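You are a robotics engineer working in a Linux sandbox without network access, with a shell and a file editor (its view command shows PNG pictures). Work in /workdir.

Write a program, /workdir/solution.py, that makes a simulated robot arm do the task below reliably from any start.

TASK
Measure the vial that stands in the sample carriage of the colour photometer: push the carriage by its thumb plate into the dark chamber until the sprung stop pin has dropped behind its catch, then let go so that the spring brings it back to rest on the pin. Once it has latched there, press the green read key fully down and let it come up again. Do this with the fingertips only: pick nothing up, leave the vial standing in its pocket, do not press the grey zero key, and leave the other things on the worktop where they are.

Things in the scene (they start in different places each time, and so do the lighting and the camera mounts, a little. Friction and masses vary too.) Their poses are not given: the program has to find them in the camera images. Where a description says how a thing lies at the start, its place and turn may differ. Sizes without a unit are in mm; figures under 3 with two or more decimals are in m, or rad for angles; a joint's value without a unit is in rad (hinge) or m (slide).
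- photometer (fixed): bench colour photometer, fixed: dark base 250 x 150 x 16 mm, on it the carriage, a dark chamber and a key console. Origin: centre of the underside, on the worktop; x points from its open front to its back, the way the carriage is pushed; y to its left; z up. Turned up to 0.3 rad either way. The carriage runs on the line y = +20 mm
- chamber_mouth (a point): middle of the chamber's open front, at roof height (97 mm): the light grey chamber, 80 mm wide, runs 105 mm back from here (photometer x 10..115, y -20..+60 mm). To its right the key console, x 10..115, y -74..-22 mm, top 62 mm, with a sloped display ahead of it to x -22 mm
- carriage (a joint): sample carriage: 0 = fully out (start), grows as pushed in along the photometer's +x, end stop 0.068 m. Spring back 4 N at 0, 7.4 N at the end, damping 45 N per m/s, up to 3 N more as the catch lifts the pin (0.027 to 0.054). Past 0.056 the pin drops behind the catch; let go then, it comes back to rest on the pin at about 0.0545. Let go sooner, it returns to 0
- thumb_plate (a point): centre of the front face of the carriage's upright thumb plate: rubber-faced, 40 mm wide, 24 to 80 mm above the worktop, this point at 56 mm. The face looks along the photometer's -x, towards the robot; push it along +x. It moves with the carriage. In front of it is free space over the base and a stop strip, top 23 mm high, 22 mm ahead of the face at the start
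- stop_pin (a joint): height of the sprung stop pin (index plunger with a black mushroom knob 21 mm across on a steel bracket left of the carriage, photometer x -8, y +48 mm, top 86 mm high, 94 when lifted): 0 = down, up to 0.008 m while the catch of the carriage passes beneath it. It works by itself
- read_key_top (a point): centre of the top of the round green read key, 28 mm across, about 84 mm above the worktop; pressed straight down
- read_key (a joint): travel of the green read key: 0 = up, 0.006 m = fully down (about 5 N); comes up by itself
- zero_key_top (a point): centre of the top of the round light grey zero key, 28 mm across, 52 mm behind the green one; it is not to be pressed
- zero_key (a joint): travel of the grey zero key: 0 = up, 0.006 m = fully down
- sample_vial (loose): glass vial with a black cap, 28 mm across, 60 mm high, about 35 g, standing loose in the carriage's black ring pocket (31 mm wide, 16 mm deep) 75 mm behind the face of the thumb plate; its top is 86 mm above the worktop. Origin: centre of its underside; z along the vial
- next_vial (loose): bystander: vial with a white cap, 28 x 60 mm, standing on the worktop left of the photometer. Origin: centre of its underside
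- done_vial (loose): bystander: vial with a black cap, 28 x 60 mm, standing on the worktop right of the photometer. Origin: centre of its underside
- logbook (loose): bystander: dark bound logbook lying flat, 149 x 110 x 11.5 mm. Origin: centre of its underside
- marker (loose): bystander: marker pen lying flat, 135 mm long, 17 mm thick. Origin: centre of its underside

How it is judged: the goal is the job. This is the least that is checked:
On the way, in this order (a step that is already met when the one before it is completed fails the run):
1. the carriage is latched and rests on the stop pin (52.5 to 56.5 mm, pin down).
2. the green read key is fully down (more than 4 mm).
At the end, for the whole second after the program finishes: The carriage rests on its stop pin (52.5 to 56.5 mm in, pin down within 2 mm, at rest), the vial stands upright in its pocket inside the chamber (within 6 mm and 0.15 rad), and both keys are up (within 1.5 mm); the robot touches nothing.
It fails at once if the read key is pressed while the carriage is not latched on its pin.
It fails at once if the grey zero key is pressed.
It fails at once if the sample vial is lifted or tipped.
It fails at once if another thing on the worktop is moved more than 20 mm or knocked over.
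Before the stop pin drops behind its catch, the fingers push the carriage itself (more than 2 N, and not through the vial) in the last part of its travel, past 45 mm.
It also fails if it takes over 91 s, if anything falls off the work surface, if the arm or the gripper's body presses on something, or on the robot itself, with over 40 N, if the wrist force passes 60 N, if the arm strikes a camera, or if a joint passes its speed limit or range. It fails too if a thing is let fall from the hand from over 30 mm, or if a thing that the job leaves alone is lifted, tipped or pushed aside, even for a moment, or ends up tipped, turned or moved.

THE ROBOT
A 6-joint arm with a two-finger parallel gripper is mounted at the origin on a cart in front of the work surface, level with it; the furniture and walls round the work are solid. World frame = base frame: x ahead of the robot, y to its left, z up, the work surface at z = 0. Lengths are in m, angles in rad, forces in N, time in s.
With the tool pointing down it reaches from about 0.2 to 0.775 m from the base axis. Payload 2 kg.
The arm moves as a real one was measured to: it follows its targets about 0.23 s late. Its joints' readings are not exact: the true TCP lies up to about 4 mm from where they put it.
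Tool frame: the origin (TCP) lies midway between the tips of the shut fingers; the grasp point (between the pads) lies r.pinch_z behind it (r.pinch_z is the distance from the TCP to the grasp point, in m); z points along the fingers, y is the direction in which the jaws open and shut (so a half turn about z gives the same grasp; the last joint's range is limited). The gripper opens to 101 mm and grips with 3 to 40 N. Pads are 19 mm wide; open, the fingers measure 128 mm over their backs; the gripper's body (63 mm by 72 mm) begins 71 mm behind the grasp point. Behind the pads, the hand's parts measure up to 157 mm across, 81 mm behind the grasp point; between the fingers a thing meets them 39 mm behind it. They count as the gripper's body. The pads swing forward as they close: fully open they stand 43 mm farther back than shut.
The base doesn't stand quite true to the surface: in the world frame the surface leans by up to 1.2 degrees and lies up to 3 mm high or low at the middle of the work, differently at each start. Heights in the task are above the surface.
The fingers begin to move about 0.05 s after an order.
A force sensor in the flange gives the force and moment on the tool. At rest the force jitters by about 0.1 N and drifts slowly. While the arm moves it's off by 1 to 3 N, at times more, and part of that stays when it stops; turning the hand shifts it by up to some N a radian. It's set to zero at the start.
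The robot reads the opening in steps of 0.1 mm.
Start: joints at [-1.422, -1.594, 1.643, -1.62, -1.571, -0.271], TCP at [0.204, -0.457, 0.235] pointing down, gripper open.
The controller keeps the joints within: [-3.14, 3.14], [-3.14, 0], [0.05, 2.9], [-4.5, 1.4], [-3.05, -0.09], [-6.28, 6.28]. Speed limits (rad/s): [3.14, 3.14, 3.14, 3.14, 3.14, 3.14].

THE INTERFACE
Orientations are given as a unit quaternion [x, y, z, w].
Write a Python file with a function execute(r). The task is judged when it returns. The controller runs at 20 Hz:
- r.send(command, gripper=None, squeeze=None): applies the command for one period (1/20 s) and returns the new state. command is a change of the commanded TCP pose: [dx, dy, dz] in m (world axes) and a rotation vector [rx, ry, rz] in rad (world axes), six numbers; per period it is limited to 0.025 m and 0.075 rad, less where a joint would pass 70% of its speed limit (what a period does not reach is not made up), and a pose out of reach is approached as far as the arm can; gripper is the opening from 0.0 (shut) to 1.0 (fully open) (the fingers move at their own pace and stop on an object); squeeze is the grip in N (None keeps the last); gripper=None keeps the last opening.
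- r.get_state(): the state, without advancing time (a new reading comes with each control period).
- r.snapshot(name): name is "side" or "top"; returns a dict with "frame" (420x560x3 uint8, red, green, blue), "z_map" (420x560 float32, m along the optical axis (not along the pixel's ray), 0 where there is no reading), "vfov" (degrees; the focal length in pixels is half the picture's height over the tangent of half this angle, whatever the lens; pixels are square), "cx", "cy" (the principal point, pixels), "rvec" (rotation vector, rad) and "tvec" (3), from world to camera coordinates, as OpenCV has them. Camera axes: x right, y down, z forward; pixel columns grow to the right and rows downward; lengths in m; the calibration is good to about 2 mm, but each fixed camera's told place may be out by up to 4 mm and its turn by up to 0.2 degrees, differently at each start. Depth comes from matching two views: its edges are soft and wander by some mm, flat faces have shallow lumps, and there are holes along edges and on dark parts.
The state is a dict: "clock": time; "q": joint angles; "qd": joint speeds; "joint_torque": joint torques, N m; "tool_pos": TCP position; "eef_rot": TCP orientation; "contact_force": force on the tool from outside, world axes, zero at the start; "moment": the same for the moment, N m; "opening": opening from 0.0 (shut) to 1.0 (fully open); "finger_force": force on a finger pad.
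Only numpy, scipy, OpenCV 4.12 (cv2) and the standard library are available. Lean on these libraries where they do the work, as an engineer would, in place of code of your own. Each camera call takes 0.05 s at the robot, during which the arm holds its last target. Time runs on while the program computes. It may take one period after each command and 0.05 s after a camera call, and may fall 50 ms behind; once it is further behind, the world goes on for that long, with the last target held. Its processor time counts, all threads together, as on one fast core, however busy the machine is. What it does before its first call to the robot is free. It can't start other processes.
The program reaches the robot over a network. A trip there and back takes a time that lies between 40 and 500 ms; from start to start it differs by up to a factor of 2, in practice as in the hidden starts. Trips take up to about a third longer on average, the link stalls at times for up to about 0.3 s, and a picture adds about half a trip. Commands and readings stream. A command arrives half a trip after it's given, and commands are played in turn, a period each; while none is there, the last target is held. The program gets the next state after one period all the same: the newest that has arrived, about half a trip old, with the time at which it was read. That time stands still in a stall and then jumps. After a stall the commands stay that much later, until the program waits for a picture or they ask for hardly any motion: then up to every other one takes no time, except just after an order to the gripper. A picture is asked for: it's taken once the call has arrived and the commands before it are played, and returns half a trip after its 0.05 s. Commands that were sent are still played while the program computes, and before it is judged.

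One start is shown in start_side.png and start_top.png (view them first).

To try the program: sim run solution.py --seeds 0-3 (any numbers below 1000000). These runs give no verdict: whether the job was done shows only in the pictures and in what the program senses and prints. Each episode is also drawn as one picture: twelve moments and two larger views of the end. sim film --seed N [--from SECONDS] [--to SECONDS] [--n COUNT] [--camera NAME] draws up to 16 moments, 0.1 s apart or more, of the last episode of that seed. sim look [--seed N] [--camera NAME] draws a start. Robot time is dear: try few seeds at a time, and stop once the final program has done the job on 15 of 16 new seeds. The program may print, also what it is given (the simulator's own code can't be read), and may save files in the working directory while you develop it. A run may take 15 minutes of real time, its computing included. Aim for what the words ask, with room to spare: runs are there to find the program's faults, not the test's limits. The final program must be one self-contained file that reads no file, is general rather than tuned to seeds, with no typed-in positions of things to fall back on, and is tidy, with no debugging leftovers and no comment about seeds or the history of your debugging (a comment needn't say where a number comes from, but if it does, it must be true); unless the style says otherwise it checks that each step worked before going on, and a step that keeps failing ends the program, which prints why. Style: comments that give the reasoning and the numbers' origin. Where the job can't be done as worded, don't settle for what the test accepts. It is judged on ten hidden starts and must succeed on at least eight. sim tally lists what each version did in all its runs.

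View /workdir/start_side.png

View /workdir/start_top.png

```bash
cd /workdir; ls -la; sim --help; sim run --help; python3 -c "import matplotlib; print(matplotlib.__version__)"; nproc
```

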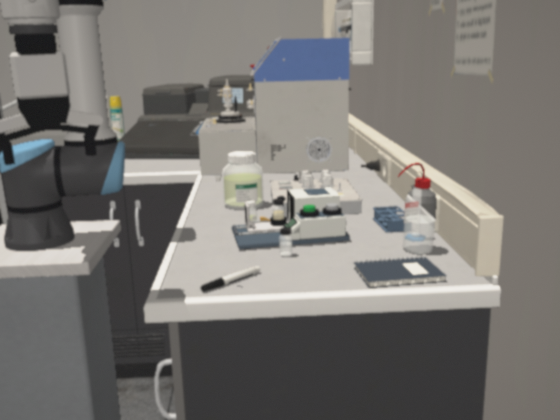

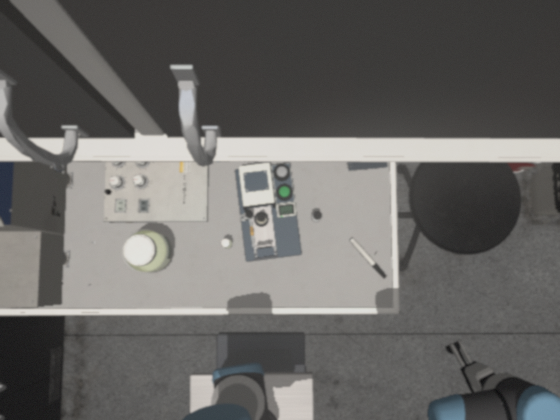

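```text
total 524
drwxr-xr-x  3 agent agent   4096 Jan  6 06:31 .
drwxr-xr-x 23 root  root    4096 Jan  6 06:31 ..
drwxr-xr-x  2 agent agent   4096 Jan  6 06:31 pics
-rw-r--r--  1 agent agent 243082 Jan  1  1970 start_side.png
-rw-r--r--  1 agent agent 275460 Jan  1  1970 start_top.png
usage: sim [-h] {run,look,film,tally} ...

positional arguments:
  {run,look,film,tally}

options:
  -h, --help            show this help message and exit
usage: sim run [-h] [--seeds SEEDS] [--film] program

positional arguments:
  program

options:
  -h, --help     show this help message and exit
  --seeds SEEDS
  --film
4
Traceback (most recent call last):
  File "<string>", line 1, in <module>
    import matplotlib; print(matplotlib.__version__)
    ^^^^^^^^^^^^^^^^^
ModuleNotFoundError: No module named 'matplotlib'
```

```bash
cd /workdir; mkdir -p data; cat > cap.py <<'E'
import numpy as np, pickle, time, os
def execute(r):
    d={'s':r.get_state(),'pinch':r.pinch_z}
    for n in ('top','side'):
        d[n]=[r.snapshot(n) for _ in range(3)]
    k=len(os.listdir('data'))
    pickle.dump(d,open(f'data/c{k}.pkl','wb'))
    print(k,d['s'],r.pinch_z,[x for x in dir(r) if x[0]!='_'])
    for n in ('top','side'):
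        print({a:b for a,b in d[n][0].items() if a not in('frame','z_map')})
E
sim run cap.py --seeds 0-5; ls data pics
```

```text
seed 0: ran (4.4 s, 0.12 s of it while the program computed)
  peaks (forces smoothed over 0.04 s; joint_speed as a share of its limit): {'wrist_N': 0.02, 'joint_speed': 0.0}
  printed:
    1 {'clock': 0.0, 'q': array([-1.4223  , -1.5939  ,  1.6434  , -1.6203  , -1.5708  , -0.271308]), 'qd': array([ 8.14612215e-04, -7.00896645e-04, -2.17084297e-03, -7.40445012e-06,
           -2.02442849e-03,  1.88613702e-04]), 'joint_torque': array([-1.60540407e-01, -2.06707352e+01, -2.25257503e+01, -2.46208587e+00,
           -1.10735751e-02,  1.91033853e-02]), 'tool_pos': array([ 0.20379258, -0.45657631,  0.23499387]), 'eef_rot': array([ 8.38922457e-01, -5.44250963e-01, -1.59392128e-07,  2.59245290e-06]), 'contact_force': array([0., 0., 0.]), 'moment': array([-5.97932999e-05, -8.41310832e-04,  5.08917672e-04]), 'finger_force': 0.0, 'opening': 1.0003174603174603} 0.015 ['Unreachable', 'get_state', 'pinch_z', 'send', 'snapshot']
    {'vfov': 43.48730897706154, 'cx': 286.76530611594234, 'cy': 216.47370408533658, 'rvec': array([ 2.16460498, -2.15686547,  0.10829656]), 'tvec': array([-0.0655539 ,  0.58279332,  1.33896432])}
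    {'vfov': 38.605839971734554, 'cx': 287.32550178451555, 'cy': 210.00455860767173, 'rvec': array([ 1.79362292, -0.07096127,  0.02411634]), 'tvec': array([-0.56281885,  0.08940093,  1.38504511])}
seed 1: ran (4.2 s, 0.14 s of it while the program computed)
  peaks (forces smoothed over 0.04 s; joint_speed as a share of its limit): {'wrist_N': 0.01, 'joint_speed': 0.0}
  printed:
    0 {'clock': 0.0, 'q': array([-1.4223  , -1.5939  ,  1.6434  , -1.6203  , -1.5708  , -0.271296]), 'qd': array([-0.00028555,  0.00051269, -0.00196286,  0.00019577,  0.00226615,
            0.00168616]), 'joint_torque': array([  0.38777109, -21.13688453, -22.47357671,  -2.43807859,
             0.07232787,   0.04440292]), 'tool_pos': array([ 0.20379258, -0.45657631,  0.23499387]), 'eef_rot': array([ 8.38919192e-01, -5.44255997e-01, -1.59376573e-07,  2.59245385e-06]), 'contact_force': array([0., 0., 0.]), 'moment': array([0.00975127, 0.00650047, 0.00367439]), 'finger_force': 0.0, 'opening': 1.0003174603174603} 0.015 ['Unreachable', 'get_state', 'pinch_z', 'send', 'snapshot']
    {'vfov': 43.48730897706154, 'cx': 286.76530611594234, 'cy': 216.47370408533658, 'rvec': array([ 2.16975011, -2.21124797,  0.08422908]), 'tvec': array([-0.07279354,  0.55351879,  1.35482988])}
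    {'vfov': 38.605839971734554, 'cx': 287.32550178451555, 'cy': 210.00455860767173, 'rvec': array([ 1.83975919, -0.06137983,  0.00736208]), 'tvec': array([-0.56323963,  0.06464296,  1.39584016])}
seed 2: ran (5.41 s)
  peaks (forces smoothed over 0.04 s; joint_speed as a share of its limit): {'wrist_N': 0.02, 'joint_speed': 0.0}
  printed:
    2 {'clock': 0.0, 'q': array([-1.4223  , -1.5939  ,  1.6434  , -1.6203  , -1.5708  , -0.271296]), 'qd': array([-0.00094671, -0.0003465 ,  0.00046918,  0.00069137,  0.00090594,
           -0.00180938]), 'joint_torque': array([-2.82355504e-01, -2.06841090e+01, -2.25330456e+01, -2.46663617e+00,
           -1.37073643e-02, -3.42608855e-02]), 'tool_pos': array([ 0.20379258, -0.45657631,  0.23499387]), 'eef_rot': array([ 8.38919192e-01, -5.44255997e-01, -1.59376573e-07,  2.59245385e-06]), 'contact_force': array([0., 0., 0.]), 'moment': array([-0.00014969,  0.00141665,  0.00106828]), 'finger_force': 0.0, 'opening': 1.0003174603174603} 0.015 ['Unreachable', 'get_state', 'pinch_z', 'send', 'snapshot']
    {'vfov': 43.48730897706154, 'cx': 286.76530611594234, 'cy': 216.47370408533658, 'rvec': array([ 2.12449146, -2.18923933,  0.09819136]), 'tvec': array([-0.05914992,  0.56804258,  1.36153528])}
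    {'vfov': 38.605839971734554, 'cx': 287.32550178451555, 'cy': 210.00455860767173, 'rvec': array([ 1.79204677, -0.05850668,  0.02490705]), 'tvec': array([-0.57537232,  0.09750495,  1.39198213])}
seed 3: ran (5.83 s)
  peaks (forces smoothed over 0.04 s; joint_speed as a share of its limit): {'wrist_N': 0.04, 'joint_speed': 0.0}
  printed:
    3 {'clock': 0.0, 'q': array([-1.4223  , -1.5939  ,  1.6434  , -1.6203  , -1.5708  , -0.271296]), 'qd': array([-0.00107067,  0.00097992,  0.00035365,  0.00116362, -0.00056769,
           -0.00097044]), 'joint_torque': array([-4.72665456e-01, -2.11885512e+01, -2.25125141e+01, -2.39514810e+00,
           -1.70845819e-02, -6.89793827e-03]), 'tool_pos': array([ 0.20379258, -0.45657631,  0.23499387]), 'eef_rot': array([ 8.38919192e-01, -5.44255997e-01, -1.59376573e-07,  2.59245385e-06]), 'contact_force': array([0., 0., 0.]), 'moment': array([-0.00767663,  0.00120237,  0.00585209]), 'finger_force': 0.0, 'opening': 1.0003174603174603} 0.015 ['Unreachable', 'get_state', 'pinch_z', 'send', 'snapshot']
    {'vfov': 43.48730897706154, 'cx': 286.76530611594234, 'cy': 216.47370408533658, 'rvec': array([ 2.14468532, -2.17276233,  0.11053241]), 'tvec': array([-0.0673158 ,  0.5632757 ,  1.35108053])}
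    {'vfov': 38.605839971734554, 'cx': 287.32550178451555, 'cy': 210.00455860767173, 'rvec': array([ 1.81927953, -0.02059489,  0.08381524]), 'tvec': array([-0.57740543,  0.03125062,  1.38498378])}
seed 4: ran (4.1 s)
  peaks (forces smoothed over 0.04 s; joint_speed as a share of its limit): {'wrist_N': 0.04, 'joint_speed': 0.0}
  printed:
    5 {'clock': 0.0, 'q': array([-1.4223  , -1.5939  ,  1.6434  , -1.6203  , -1.5708  , -0.271296]), 'qd': array([-0.00038416,  0.00079412, -0.0005199 , -0.0010664 , -0.00058634,
            0.00031087]), 'joint_torque': array([  0.32618538, -21.34781027, -22.50324157,  -2.42217156,
            -0.02606635,  -0.0260983 ]), 'tool_pos': array([ 0.20379258, -0.45657631,  0.23499387]), 'eef_rot': array([ 8.38919192e-01, -5.44255997e-01, -1.59376573e-07,  2.59245385e-06]), 'contact_force': array([0., 0., 0.]), 'moment': array([ 0.00136178, -0.00254697,  0.01191858]), 'finger_force': 0.0, 'opening': 1.0003174603174603} 0.015 ['Unreachable', 'get_state', 'pinch_z', 'send', 'snapshot']
    {'vfov': 43.48730897706154, 'cx': 286.76530611594234, 'cy': 216.47370408533658, 'rvec': array([ 2.14126057, -2.2085756 ,  0.12093049]), 'tvec': array([-0.06775127,  0.5920111 ,  1.33695181])}
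    {'vfov': 38.605839971734554, 'cx': 287.32550178451555, 'cy': 210.00455860767173, 'rvec': array([ 1.8222981 , -0.04480052,  0.05069397]), 'tvec': array([-0.58171527,  0.07772199,  1.38195635])}
seed 5: ran (4.13 s)
  peaks (forces smoothed over 0.04 s; joint_speed as a share of its limit): {'wrist_N': 0.04, 'joint_speed': 0.0}
  printed:
    4 {'clock': 0.0, 'q': array([-1.4223  , -1.5939  ,  1.6434  , -1.6203  , -1.5708  , -0.271308]), 'qd': array([ 0.00018425,  0.00217643, -0.00119189, -0.00155483,  0.00080645,
           -0.00016385]), 'joint_torque': array([-2.77533970e-01, -2.06461458e+01, -2.26012267e+01, -2.43249746e+00,
           -6.33951936e-02,  2.21835987e-02]), 'tool_pos': array([ 0.20379258, -0.45657631,  0.23499387]), 'eef_rot': array([ 8.38922457e-01, -5.44250963e-01, -1.59392128e-07,  2.59245290e-06]), 'contact_force': array([0., 0., 0.]), 'moment': array([-0.01147033, -0.00403424, -0.00097858]), 'finger_force': 0.0, 'opening': 1.0003174603174603} 0.015 ['Unreachable', 'get_state', 'pinch_z', 'send', 'snapshot']
    {'vfov': 43.48730897706154, 'cx': 286.76530611594234, 'cy': 216.47370408533658, 'rvec': array([ 2.13360786, -2.17531962,  0.11036653]), 'tvec': array([-0.06823135,  0.57470327,  1.35782411])}
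    {'vfov': 38.605839971734554, 'cx': 287.32550178451555, 'cy': 210.00455860767173, 'rvec': array([ 1.79306647, -0.04672445,  0.00623966]), 'tvec': array([-0.55801713,  0.08237897,  1.4040993 ])}
6 run
data:
c0.pkl
c1.pkl
c2.pkl
c3.pkl
c4.pkl
c5.pkl

pics:
```

```bash
cd /workdir; cat > view.py <<'E'
import numpy as np, cv2, pickle
def cloud(s):
    h,w=s['z_map'].shape; f=h/2/np.tan(np.radians(s['vfov'])/2)
    u,v=np.meshgrid(np.arange(w),np.arange(h)); z=s['z_map']
    P=np.stack([(u-s['cx'])/f*z,(v-s['cy'])/f*z,z],-1)
    R=cv2.Rodrigues(np.array(s['rvec']))[0]
    return (P-s['tvec'])@R
if __name__=='__main__':
  for cam,(x0,x1,y0,y1) in (('top',(200,360,140,290)),('side',(210,370,150,300))):
    rows=[]
    for k in range(6):
        d=pickle.load(open(f'data/c{k}.pkl','rb')); s=d[cam][0]
        W=cloud(s)
        R=cv2.Rodrigues(np.array(s['rvec']))[0]; print(cam,-R.T@s['tvec'])
        zc=cv2.applyColorMap(np.clip((W[...,2]+.01)/.12*255,0,255).astype(np.uint8),cv2.COLORMAP_TURBO); zc[s['z_map']==0]=0
        a=cv2.resize(s['frame'][y0:y1,x0:x1,::-1],None,fx=3,fy=3,interpolation=cv2.INTER_CUBIC)
        b=cv2.resize(zc[y0:y1,x0:x1],None,fx=3,fy=3,interpolation=cv2.INTER_NEAREST)
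        rows.append(np.hstack([a,b]))
    cv2.imwrite(f'v_{cam}.png',np.vstack([np.hstack(rows[i:i+2]) for i in (0,2,4)]))
E
python3 view.py; ls run
```

View /workdir/v_top.png

View /workdir/v_side.png

```text
top [ 0.4581399  -0.07084705  1.39008434]
top [ 0.43336718 -0.07643971  1.39395864]
top [ 0.41467576 -0.09856152  1.41360499]
top [ 0.40718899 -0.08759246  1.40490363]
top [ 0.41123373 -0.09763684  1.41420633]
top [ 0.45321638 -0.06897557  1.39008806]
side [ 0.5129902  -1.35307147  0.41931608]
side [ 0.48866194 -1.3630683   0.38257268]
side [ 0.50916644 -1.36539759  0.39320953]
side [ 0.48021563 -1.36547772  0.3967584 ]
side [ 0.51825322 -1.37023211  0.37886914]
side [ 0.50014296 -1.35007888  0.42588821]
ls: cannot access 'run': No such file or directory
```

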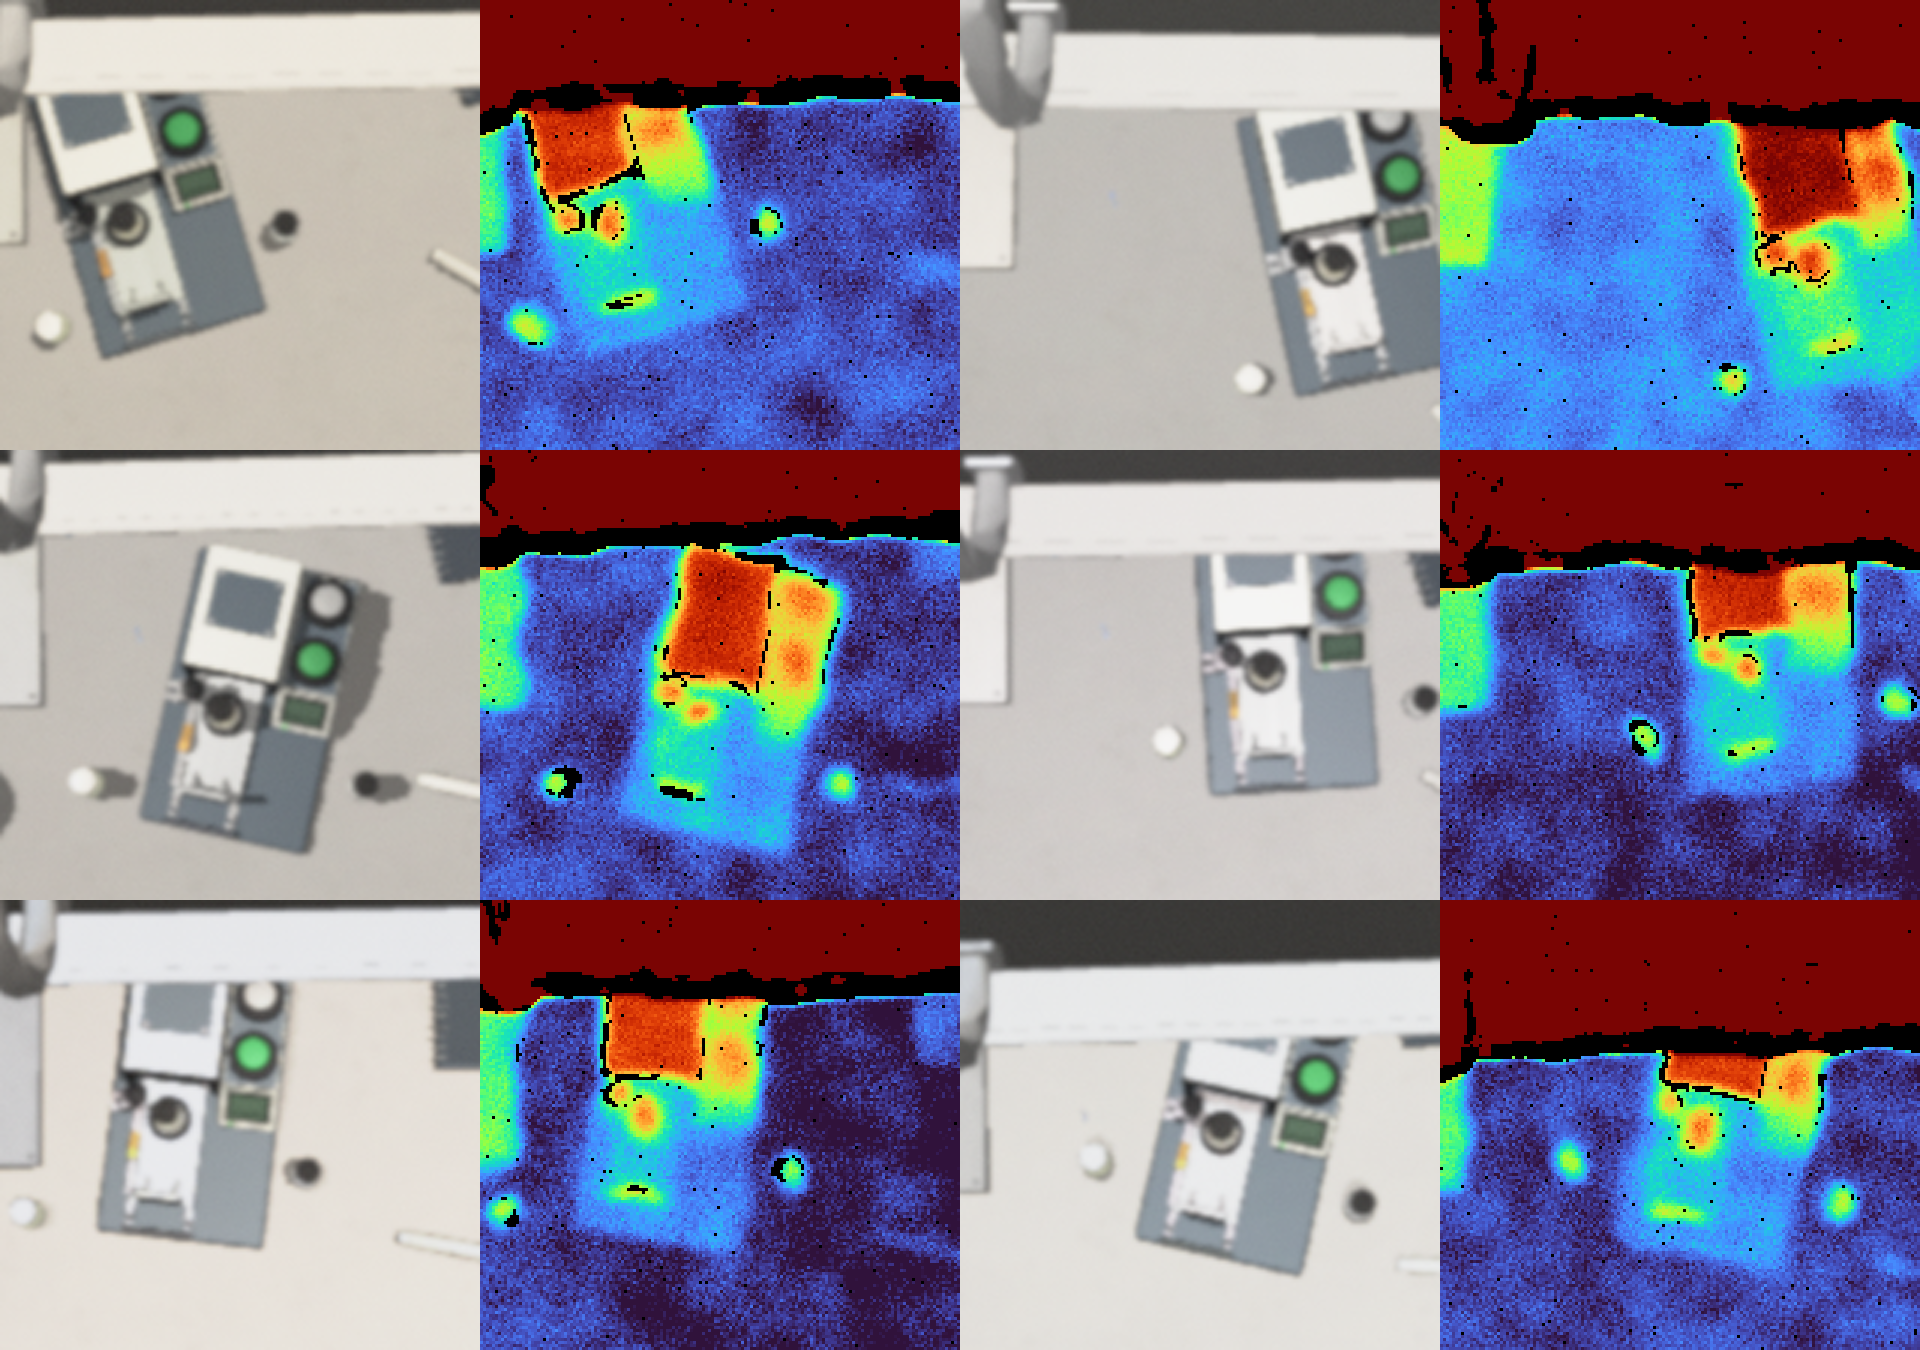

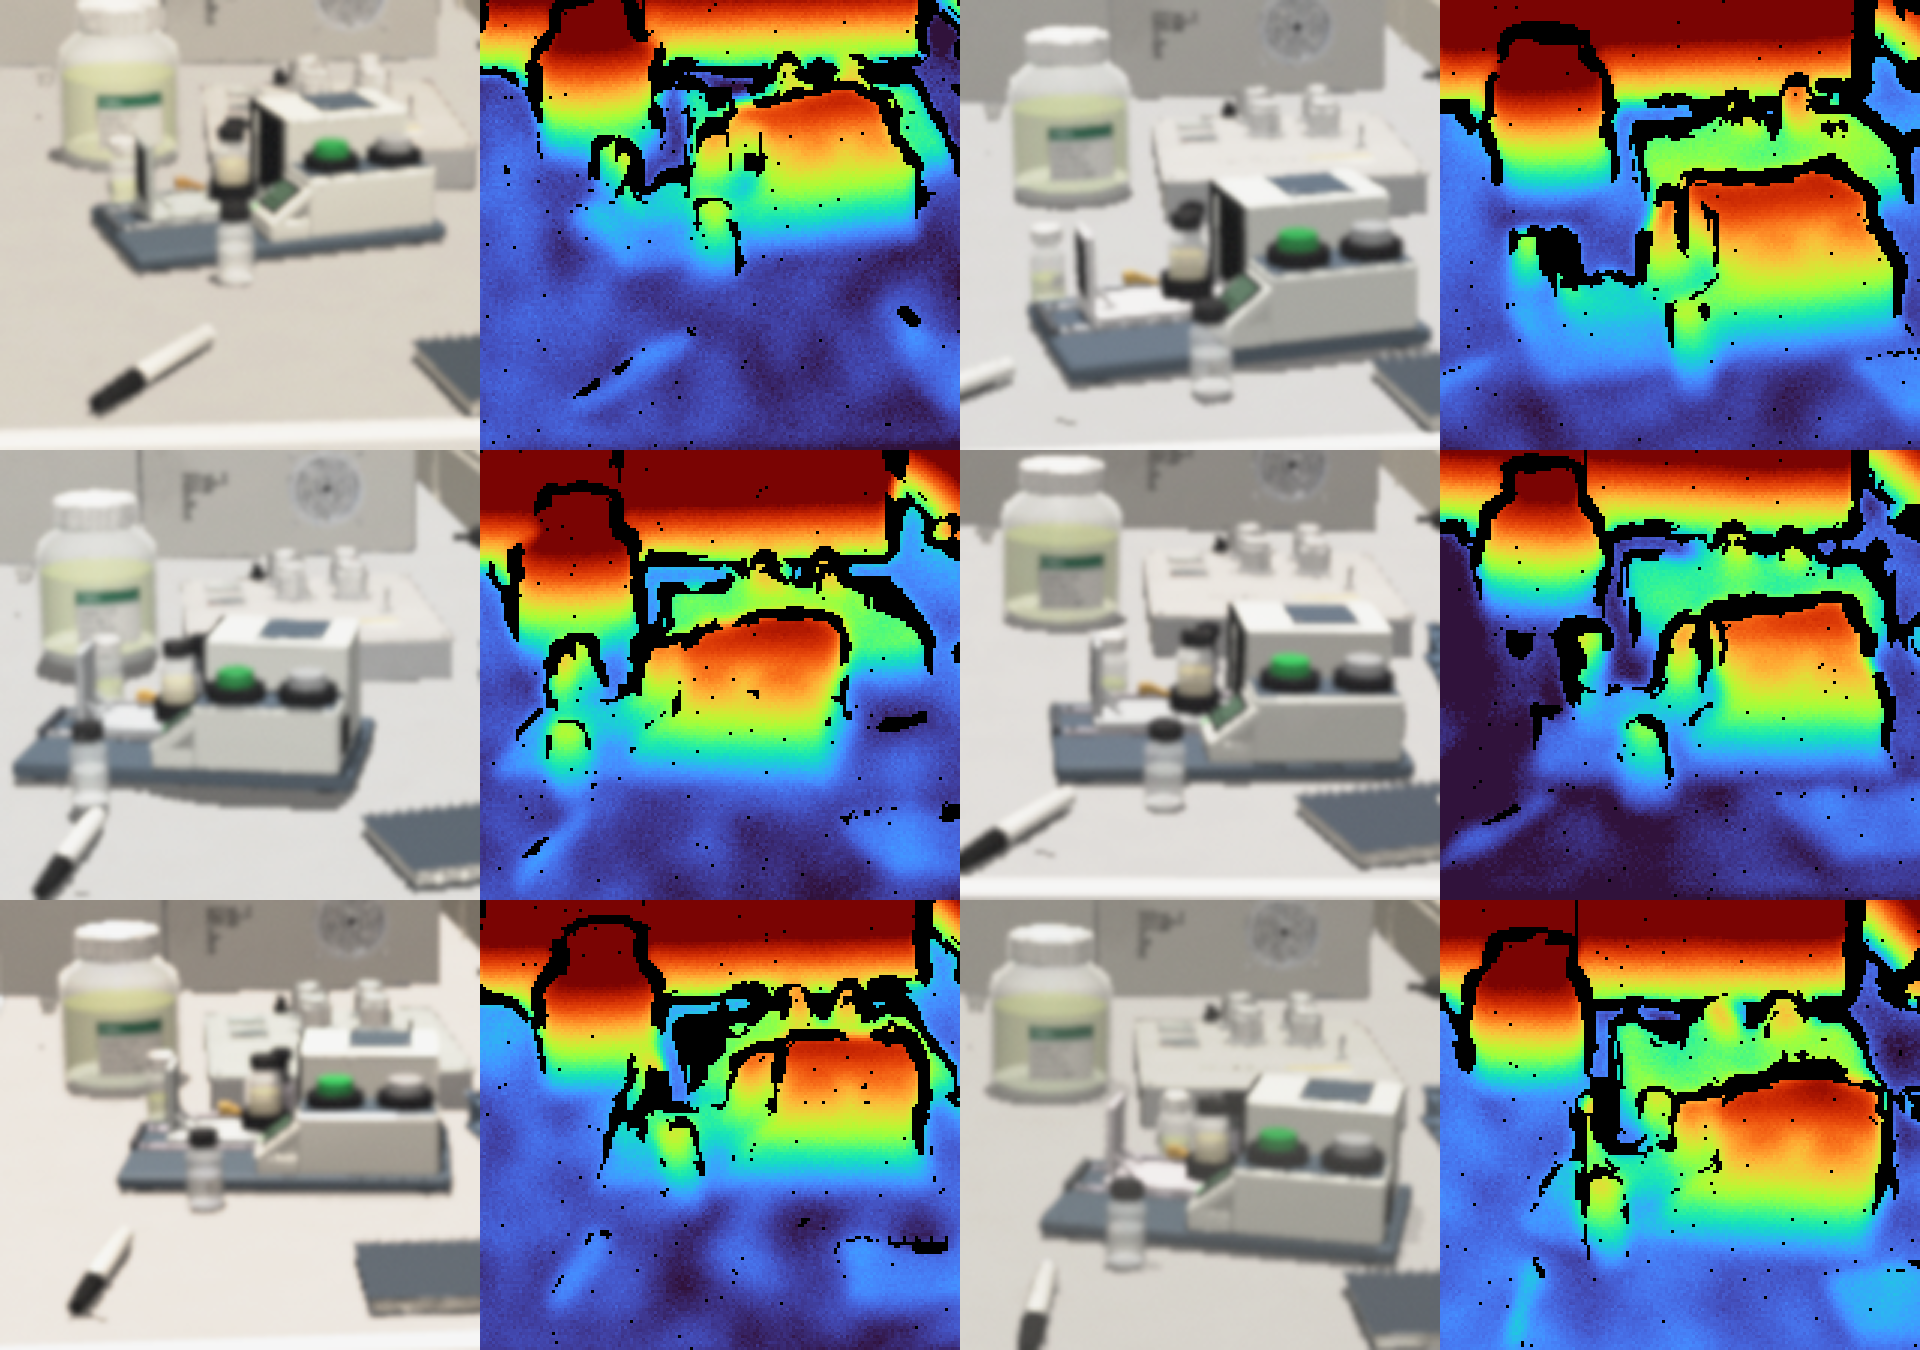

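```bash
cd /workdir; cat > v2.py <<'E'
from view import *
im=np.zeros((900,1800,3),np.uint8)
d=pickle.load(open('data/c5.pkl','rb'))
for cam in ('top','side'):
    s=d[cam][0];W=cloud(s);m=s['z_map']>0
    P=W[m];C=s['frame'][m][:,::-1]
    o=np.argsort(P[:,2]);P=P[o];C=C[o]
    k=(abs(P[:,1])<.55)
    u=((P[:,0]+.1)*700).astype(int);v=(800-P[:,2]*700).astype(int);g=k&(u>=0)&(u<900)&(v>=0)&(v<900);im[v[g],u[g]]=(0,255,255) if cam=='top' else (255,255,0)
    u=(1350-P[:,1]*700).astype(int);v=(800-P[:,0]*700).astype(int);g=(u>=900)&(u<1800)&(v>=0)&(v<900)&(P[:,2]>-.02)
    col=cv2.applyColorMap(np.clip(P[:,2]/.8*255,0,255).astype(np.uint8)[:,None],cv2.COLORMAP_TURBO)[:,0]
    im[v[g],u[g]]=col[g]
for i in range(11):
    cv2.putText(im,f'{i/10}',(int((i/10+.1)*700),830),0,.5,(255,255,255));cv2.putText(im,f'{i/10}',(0,int(800-i*70)),0,.5,(255,255,255));cv2.putText(im,f'{i/10}',(900,int(800-i*70)),0,.5,(255,255,255));cv2.putText(im,f'{(i-5)/10}',(int(1350-(i-5)*70),830),0,.5,(255,255,255))
cv2.imwrite('v.png',im)
for k in range(6):
    d=pickle.load(open(f'data/c{k}.pkl','rb'))
    for cam in ('top','side'):
        s=d[cam][0];W=cloud(s);f=s['frame'].astype(int)
        m=(f[...,1]-np.maximum(f[...,0],f[...,2])>35)&(s['z_map']>0)
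        n,l,st,c=cv2.connectedComponentsWithStats(m.astype(np.uint8))
        print(k,cam,[(st[i,4],np.median(W[l==i],0).round(4),np.median(f[l==i],0)) for i in range(1,n)])
        print('  frame-to-frame depth',np.std((d[cam][1]['z_map']-s['z_map'])[200:280,240:320][(d[cam][1]['z_map']*s['z_map']>0)[200:280,240:320]]))
E
python3 v2.py
```

View /workdir/v.png

```text
0 top [(np.int32(105), array([ 0.6335, -0.0174,  0.0759]), array([ 78., 157.,  91.]))]
  frame-to-frame depth 0.005246137
0 side [(np.int32(4), array([-0.1263,  1.5506,  0.1663]), array([122.5, 160. , 121. ])), (np.int32(72), array([ 0.64  , -0.0236,  0.0743]), array([ 57. , 152.5,  79. ]))]
  frame-to-frame depth 0.008081122
1 top [(np.int32(102), array([ 0.6241, -0.2141,  0.0853]), array([ 79., 158.,  95.]))]
  frame-to-frame depth 0.0054962737
1 side [(np.int32(96), array([ 0.6225, -0.206 ,  0.0771]), array([ 57. , 149.5,  80.5]))]
  frame-to-frame depth 0.009133762
2 top [(np.int32(95), array([ 0.5774, -0.1236,  0.0783]), array([ 82., 160.,  98.]))]
  frame-to-frame depth 0.006030892
2 side [(np.int32(77), array([ 0.5724, -0.1241,  0.0793]), array([ 64., 152.,  83.]))]
  frame-to-frame depth 0.008409034
3 top [(np.int32(98), array([ 0.631 , -0.1786,  0.0769]), array([ 95.5, 186. , 114.5]))]
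  frame-to-frame depth 0.0052987514
3 side [(np.int32(92), array([ 0.6328, -0.1724,  0.0732]), array([ 63.5, 168.5,  89. ]))]
  frame-to-frame depth 0.009834757
4 top [(np.int32(101), array([ 0.6354, -0.074 ,  0.0728]), array([102., 197., 120.]))]
  frame-to-frame depth 0.0054386174
4 side [(np.int32(74), array([ 0.6325, -0.0805,  0.0827]), array([ 60., 166.,  85.]))]
  frame-to-frame depth 0.009063501
5 top [(np.int32(108), array([ 0.6279, -0.1662,  0.0755]), array([ 93. , 185.5, 112. ]))]
  frame-to-frame depth 0.0049194414
5 side [(np.int32(72), array([ 0.6299, -0.1707,  0.0824]), array([ 78., 156.,  91.]))]
  frame-to-frame depth 0.0092825685
```

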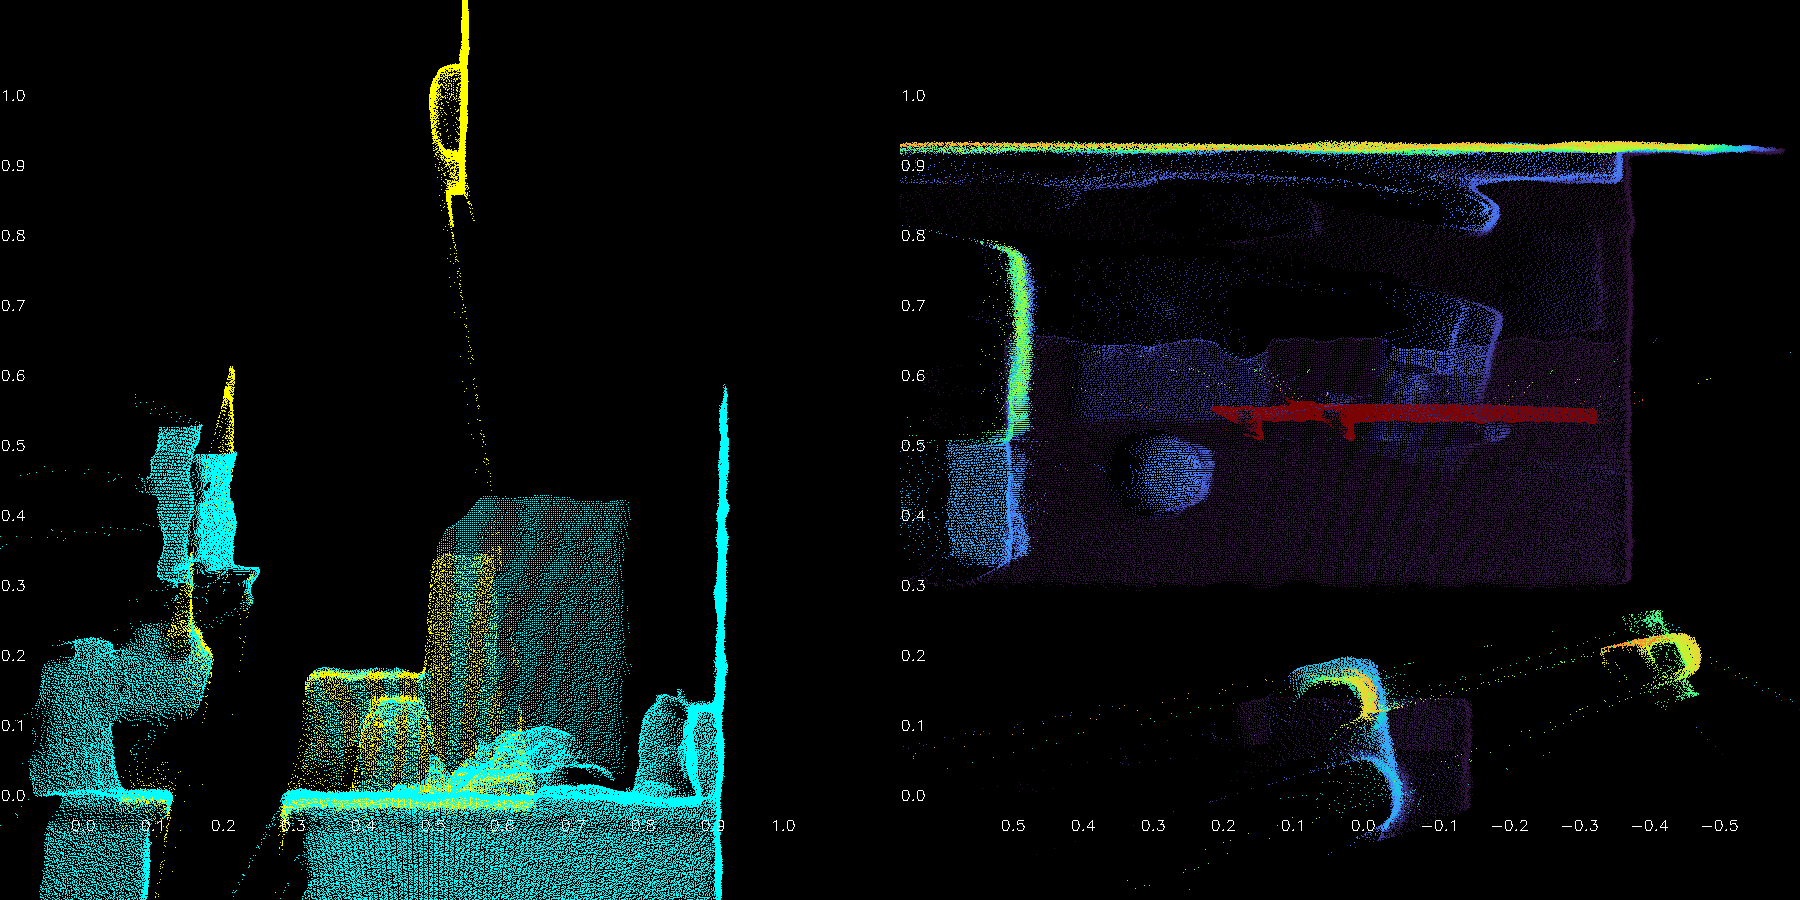

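```bash
cd /workdir; cat > per.py <<'E'
import cv2
import numpy as np
from scipy import ndimage, optimize
from scipy.spatial.transform import Rotation

KEY = np.array([0.0365, -0.048, 0.084])
OUTLINE = [
    ((-0.125, -0.070), (-0.125, 0.070), 0.016, (-1, 0)),
    ((-0.120, -0.075), (-0.030, -0.075), 0.016, (0, -1)),
    ((-0.120, 0.075), (-0.030, 0.075), 0.016, (0, 1)),
    ((0.010, -0.015), (0.010, 0.055), 0.097, (1, 0)),
    ((0.015, -0.020), (0.110, -0.020), 0.097, (0, 1)),
]
class Failure(Exception): pass

class View:
    def __init__(self, shot):
        self.rgb = shot["frame"].astype(np.float32)
        depth = shot["z_map"]
        rows, cols = depth.shape
        self.focal = rows / 2 / np.tan(np.radians(shot["vfov"]) / 2)
        self.centre = np.array([shot["cx"], shot["cy"]])
        self.rot = Rotation.from_rotvec(np.array(shot["rvec"])).as_matrix()
        self.eye = -self.rot.T @ shot["tvec"]
        pixels = np.dstack(np.meshgrid(np.arange(cols), np.arange(rows)))
        self.points = self.eye + self.ray(pixels) * np.where(depth > 0, depth, np.nan)[..., None]
    def ray(self, pixel):
        xy = (pixel - self.centre) / self.focal
        return np.concatenate([xy, np.ones_like(xy[..., :1])], axis=-1) @ self.rot
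    def project(self, points):
        cam = (points - self.eye) @ self.rot.T
        return cam[..., :2] / cam[..., 2:] * self.focal + self.centre
    def sample(self, image, points):
        pixel = self.project(points)
        return ndimage.map_coordinates(image, [pixel[..., 1], pixel[..., 0]], order=1, mode="nearest")

def green(view):
    rgb=view.rgb
    g=(rgb[...,1]-np.maximum(rgb[...,0],rgb[...,2]))/(rgb[...,1]+10)
    x,y,z=np.moveaxis(view.points,-1,0)
    lab,n=ndimage.label(g>.22)
    best=None
    for i in range(1,n+1):
        m=lab==i
        p=view.points[m];p=p[np.isfinite(p[:,0])]
        if len(p)<15: continue
        p=np.median(p,0)
        if abs(p[2]-.08)<.03 and np.hypot(*p[:2])<.8 and(best is None or m.sum()>best[0]):
            best=(m.sum(),p,np.array(ndimage.center_of_mass(m))[::-1])
    return best

def plane(view,near):
    p=view.points.reshape(-1,3)
    p=p[(abs(p[:,2])<.025)&(np.hypot(*(p[:,:2]-near[:2]).T)<.3)][::5]
    A=np.c_[p[:,:2],np.ones(len(p))]
    return optimize.least_squares(lambda c:A@c-p[:,2],[0,0,np.median(p[:,2])],loss='cauchy',f_scale=.003).x

def world(pose,pl,pts):
    x,y,a=pose
    n=np.array([-pl[0],-pl[1],1]);n/=np.linalg.norm(n)
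    ex=np.array([np.cos(a),np.sin(a),pl[0]*np.cos(a)+pl[1]*np.sin(a)]);ex/=np.linalg.norm(ex)
    return np.array([x,y,pl@[x,y,1]])+pts@np.array([ex,np.cross(n,ex),n])

def fit(top,key,pl,edges=OUTLINE):
    li=[];da=[]
    for a,b,z,n in edges:
        p=np.linspace(a,b,int(np.hypot(*np.subtract(a,b))/.005)+1)
        li.append(np.c_[p+.0025*np.array(n),np.full(len(p),z)]);da.append(np.c_[p-.0025*np.array(n),np.full(len(p),z)])
    pts=np.array([np.vstack(li),np.vstack(da)])
    red=top.rgb[...,0]
    def cost(p,im):
        s=top.sample(im,world(p,pl,pts));return -np.mean((s[0]-s[1]))
    c=[]
    for a in np.arange(-.36,.361,.03):
        o=key[:2]-Rotation.from_euler('z',a).apply(KEY)[:2]
        for dx in np.arange(-.016,.017,.004):
            for dy in np.arange(-.02,.021,.004):
                c.append((o[0]+dx,o[1]+dy,a))
    p=np.array(min(c,key=lambda p:cost(p,red)))
    r=optimize.minimize(cost,p,args=(red,),method='Nelder-Mead',options=dict(initial_simplex=p+np.vstack([np.zeros(3),np.diag([.002,.002,.015])]),xatol=1e-4,fatol=1e-2))
    return r.x,r.fun
if __name__=='__main__':
  import pickle,time
  acc={z:[] for z in(.016,.03,.08,.097)};sd=[]
  for k in range(6):
    d=pickle.load(open(f'data/c{k}.pkl','rb'));t=time.time()
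    top,side=View(d['top'][0]),View(d['side'][0])
    gs,gt=green(side),green(top);pl=plane(top,gs[1]);pl2=plane(side,gs[1])
    p,f=fit(top,gs[1],pl)
    p2,_=fit(top,gs[1],pl,OUTLINE[:3])
    R=Rotation.from_euler('z',p[2])
    ray=top.ray(gt[2]);kz=world(p,pl,KEY)[2];kt=top.eye+ray*(kz-top.eye[2])/ray[2]
    rs=side.ray(gs[2]);ks=side.eye+rs*(kt[1]-side.eye[1])/rs[1]
    print(k,p.round(4),(p2-p).round(4),round(f,1),'key',R.inv().apply(kt-world(p,pl,np.zeros(3))).round(4),'side-top',(ks-kt).round(4),'planes',pl[:2].round(3),pl2[:2].round(3),(pl@[*p[:2],1]).round(4),(pl2@[*p[:2],1]).round(4),round(time.time()-t,2))
    for z in acc:
        X,Y=np.meshgrid(np.arange(.14,-.14,-.0004),np.arange(.09,-.09,-.0004),indexing='ij')
        W=world(p,pl,np.dstack([X,Y,X*0+z]))
        acc[z].append(np.dstack([top.sample(top.rgb[...,c],W) for c in(2,1,0)]))
  ims=[]
  for z in acc:
    im=np.mean(acc[z],0).astype(np.uint8).copy()
    for x in range(-120,140,20):
        v=int((140-x)/.4);cv2.line(im,(0,v),(450,v),(0,0,255),1);cv2.putText(im,str(x),(0,v),0,.4,(255,0,0))
    cv2.line(im,(175,0),(175,700),(0,0,255));ims.append(im)
  cv2.imwrite('v.png',np.hstack(ims))
E
python3 per.py
```

View /workdir/v.png

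```text
0 [0.5833 0.0184 0.266 ] [-0.0007  0.      0.0033] -66.7 key [ 0.0384 -0.0483  0.0833] side-top [ 0.008   0.     -0.0124] planes [-0.009  0.006] [-0.016  0.005] 0.0005 -0.0011 0.89
1 [ 0.5769 -0.1739  0.2088] [-0.0001  0.0006  0.0075] -68.7 key [ 0.0371 -0.0476  0.0837] side-top [-0.0009  0.     -0.0158] planes [0.002 0.01 ] [-0.     0.027] 0.009 0.0005 0.84
2 [ 0.5522 -0.0672 -0.239 ] [-0.001  -0.0011 -0.0066] -64.0 key [ 0.037  -0.0485  0.0834] side-top [-0.0044  0.     -0.0038] planes [0.004 0.013] [0.005 0.018] -0.0018 0.0009 0.78
3 [ 0.5915 -0.1317  0.0401] [-0.0008  0.0007  0.0089] -57.4 key [ 0.0365 -0.0469  0.0849] side-top [ 0.0026 -0.     -0.0108] planes [0.027 0.001] [0.023 0.009] -0.001 -0.0046 0.8
4 [ 0.604  -0.0199 -0.1307] [-0.0006 -0.0004 -0.0034] -69.4 key [ 0.0374 -0.0495  0.0831] side-top [-0.0015  0.      0.0003] planes [0.005 0.02 ] [0.005 0.019] -0.0041 0.0039 0.79
5 [ 0.6019 -0.1106 -0.2556] [-0.0007 -0.0001 -0.0032] -64.4 key [ 0.0384 -0.0474  0.0839] side-top [ 0.0036 -0.     -0.0026] planes [-0.005  0.   ] [-0.01   0.005] -0.0019 0.0054 0.76
```

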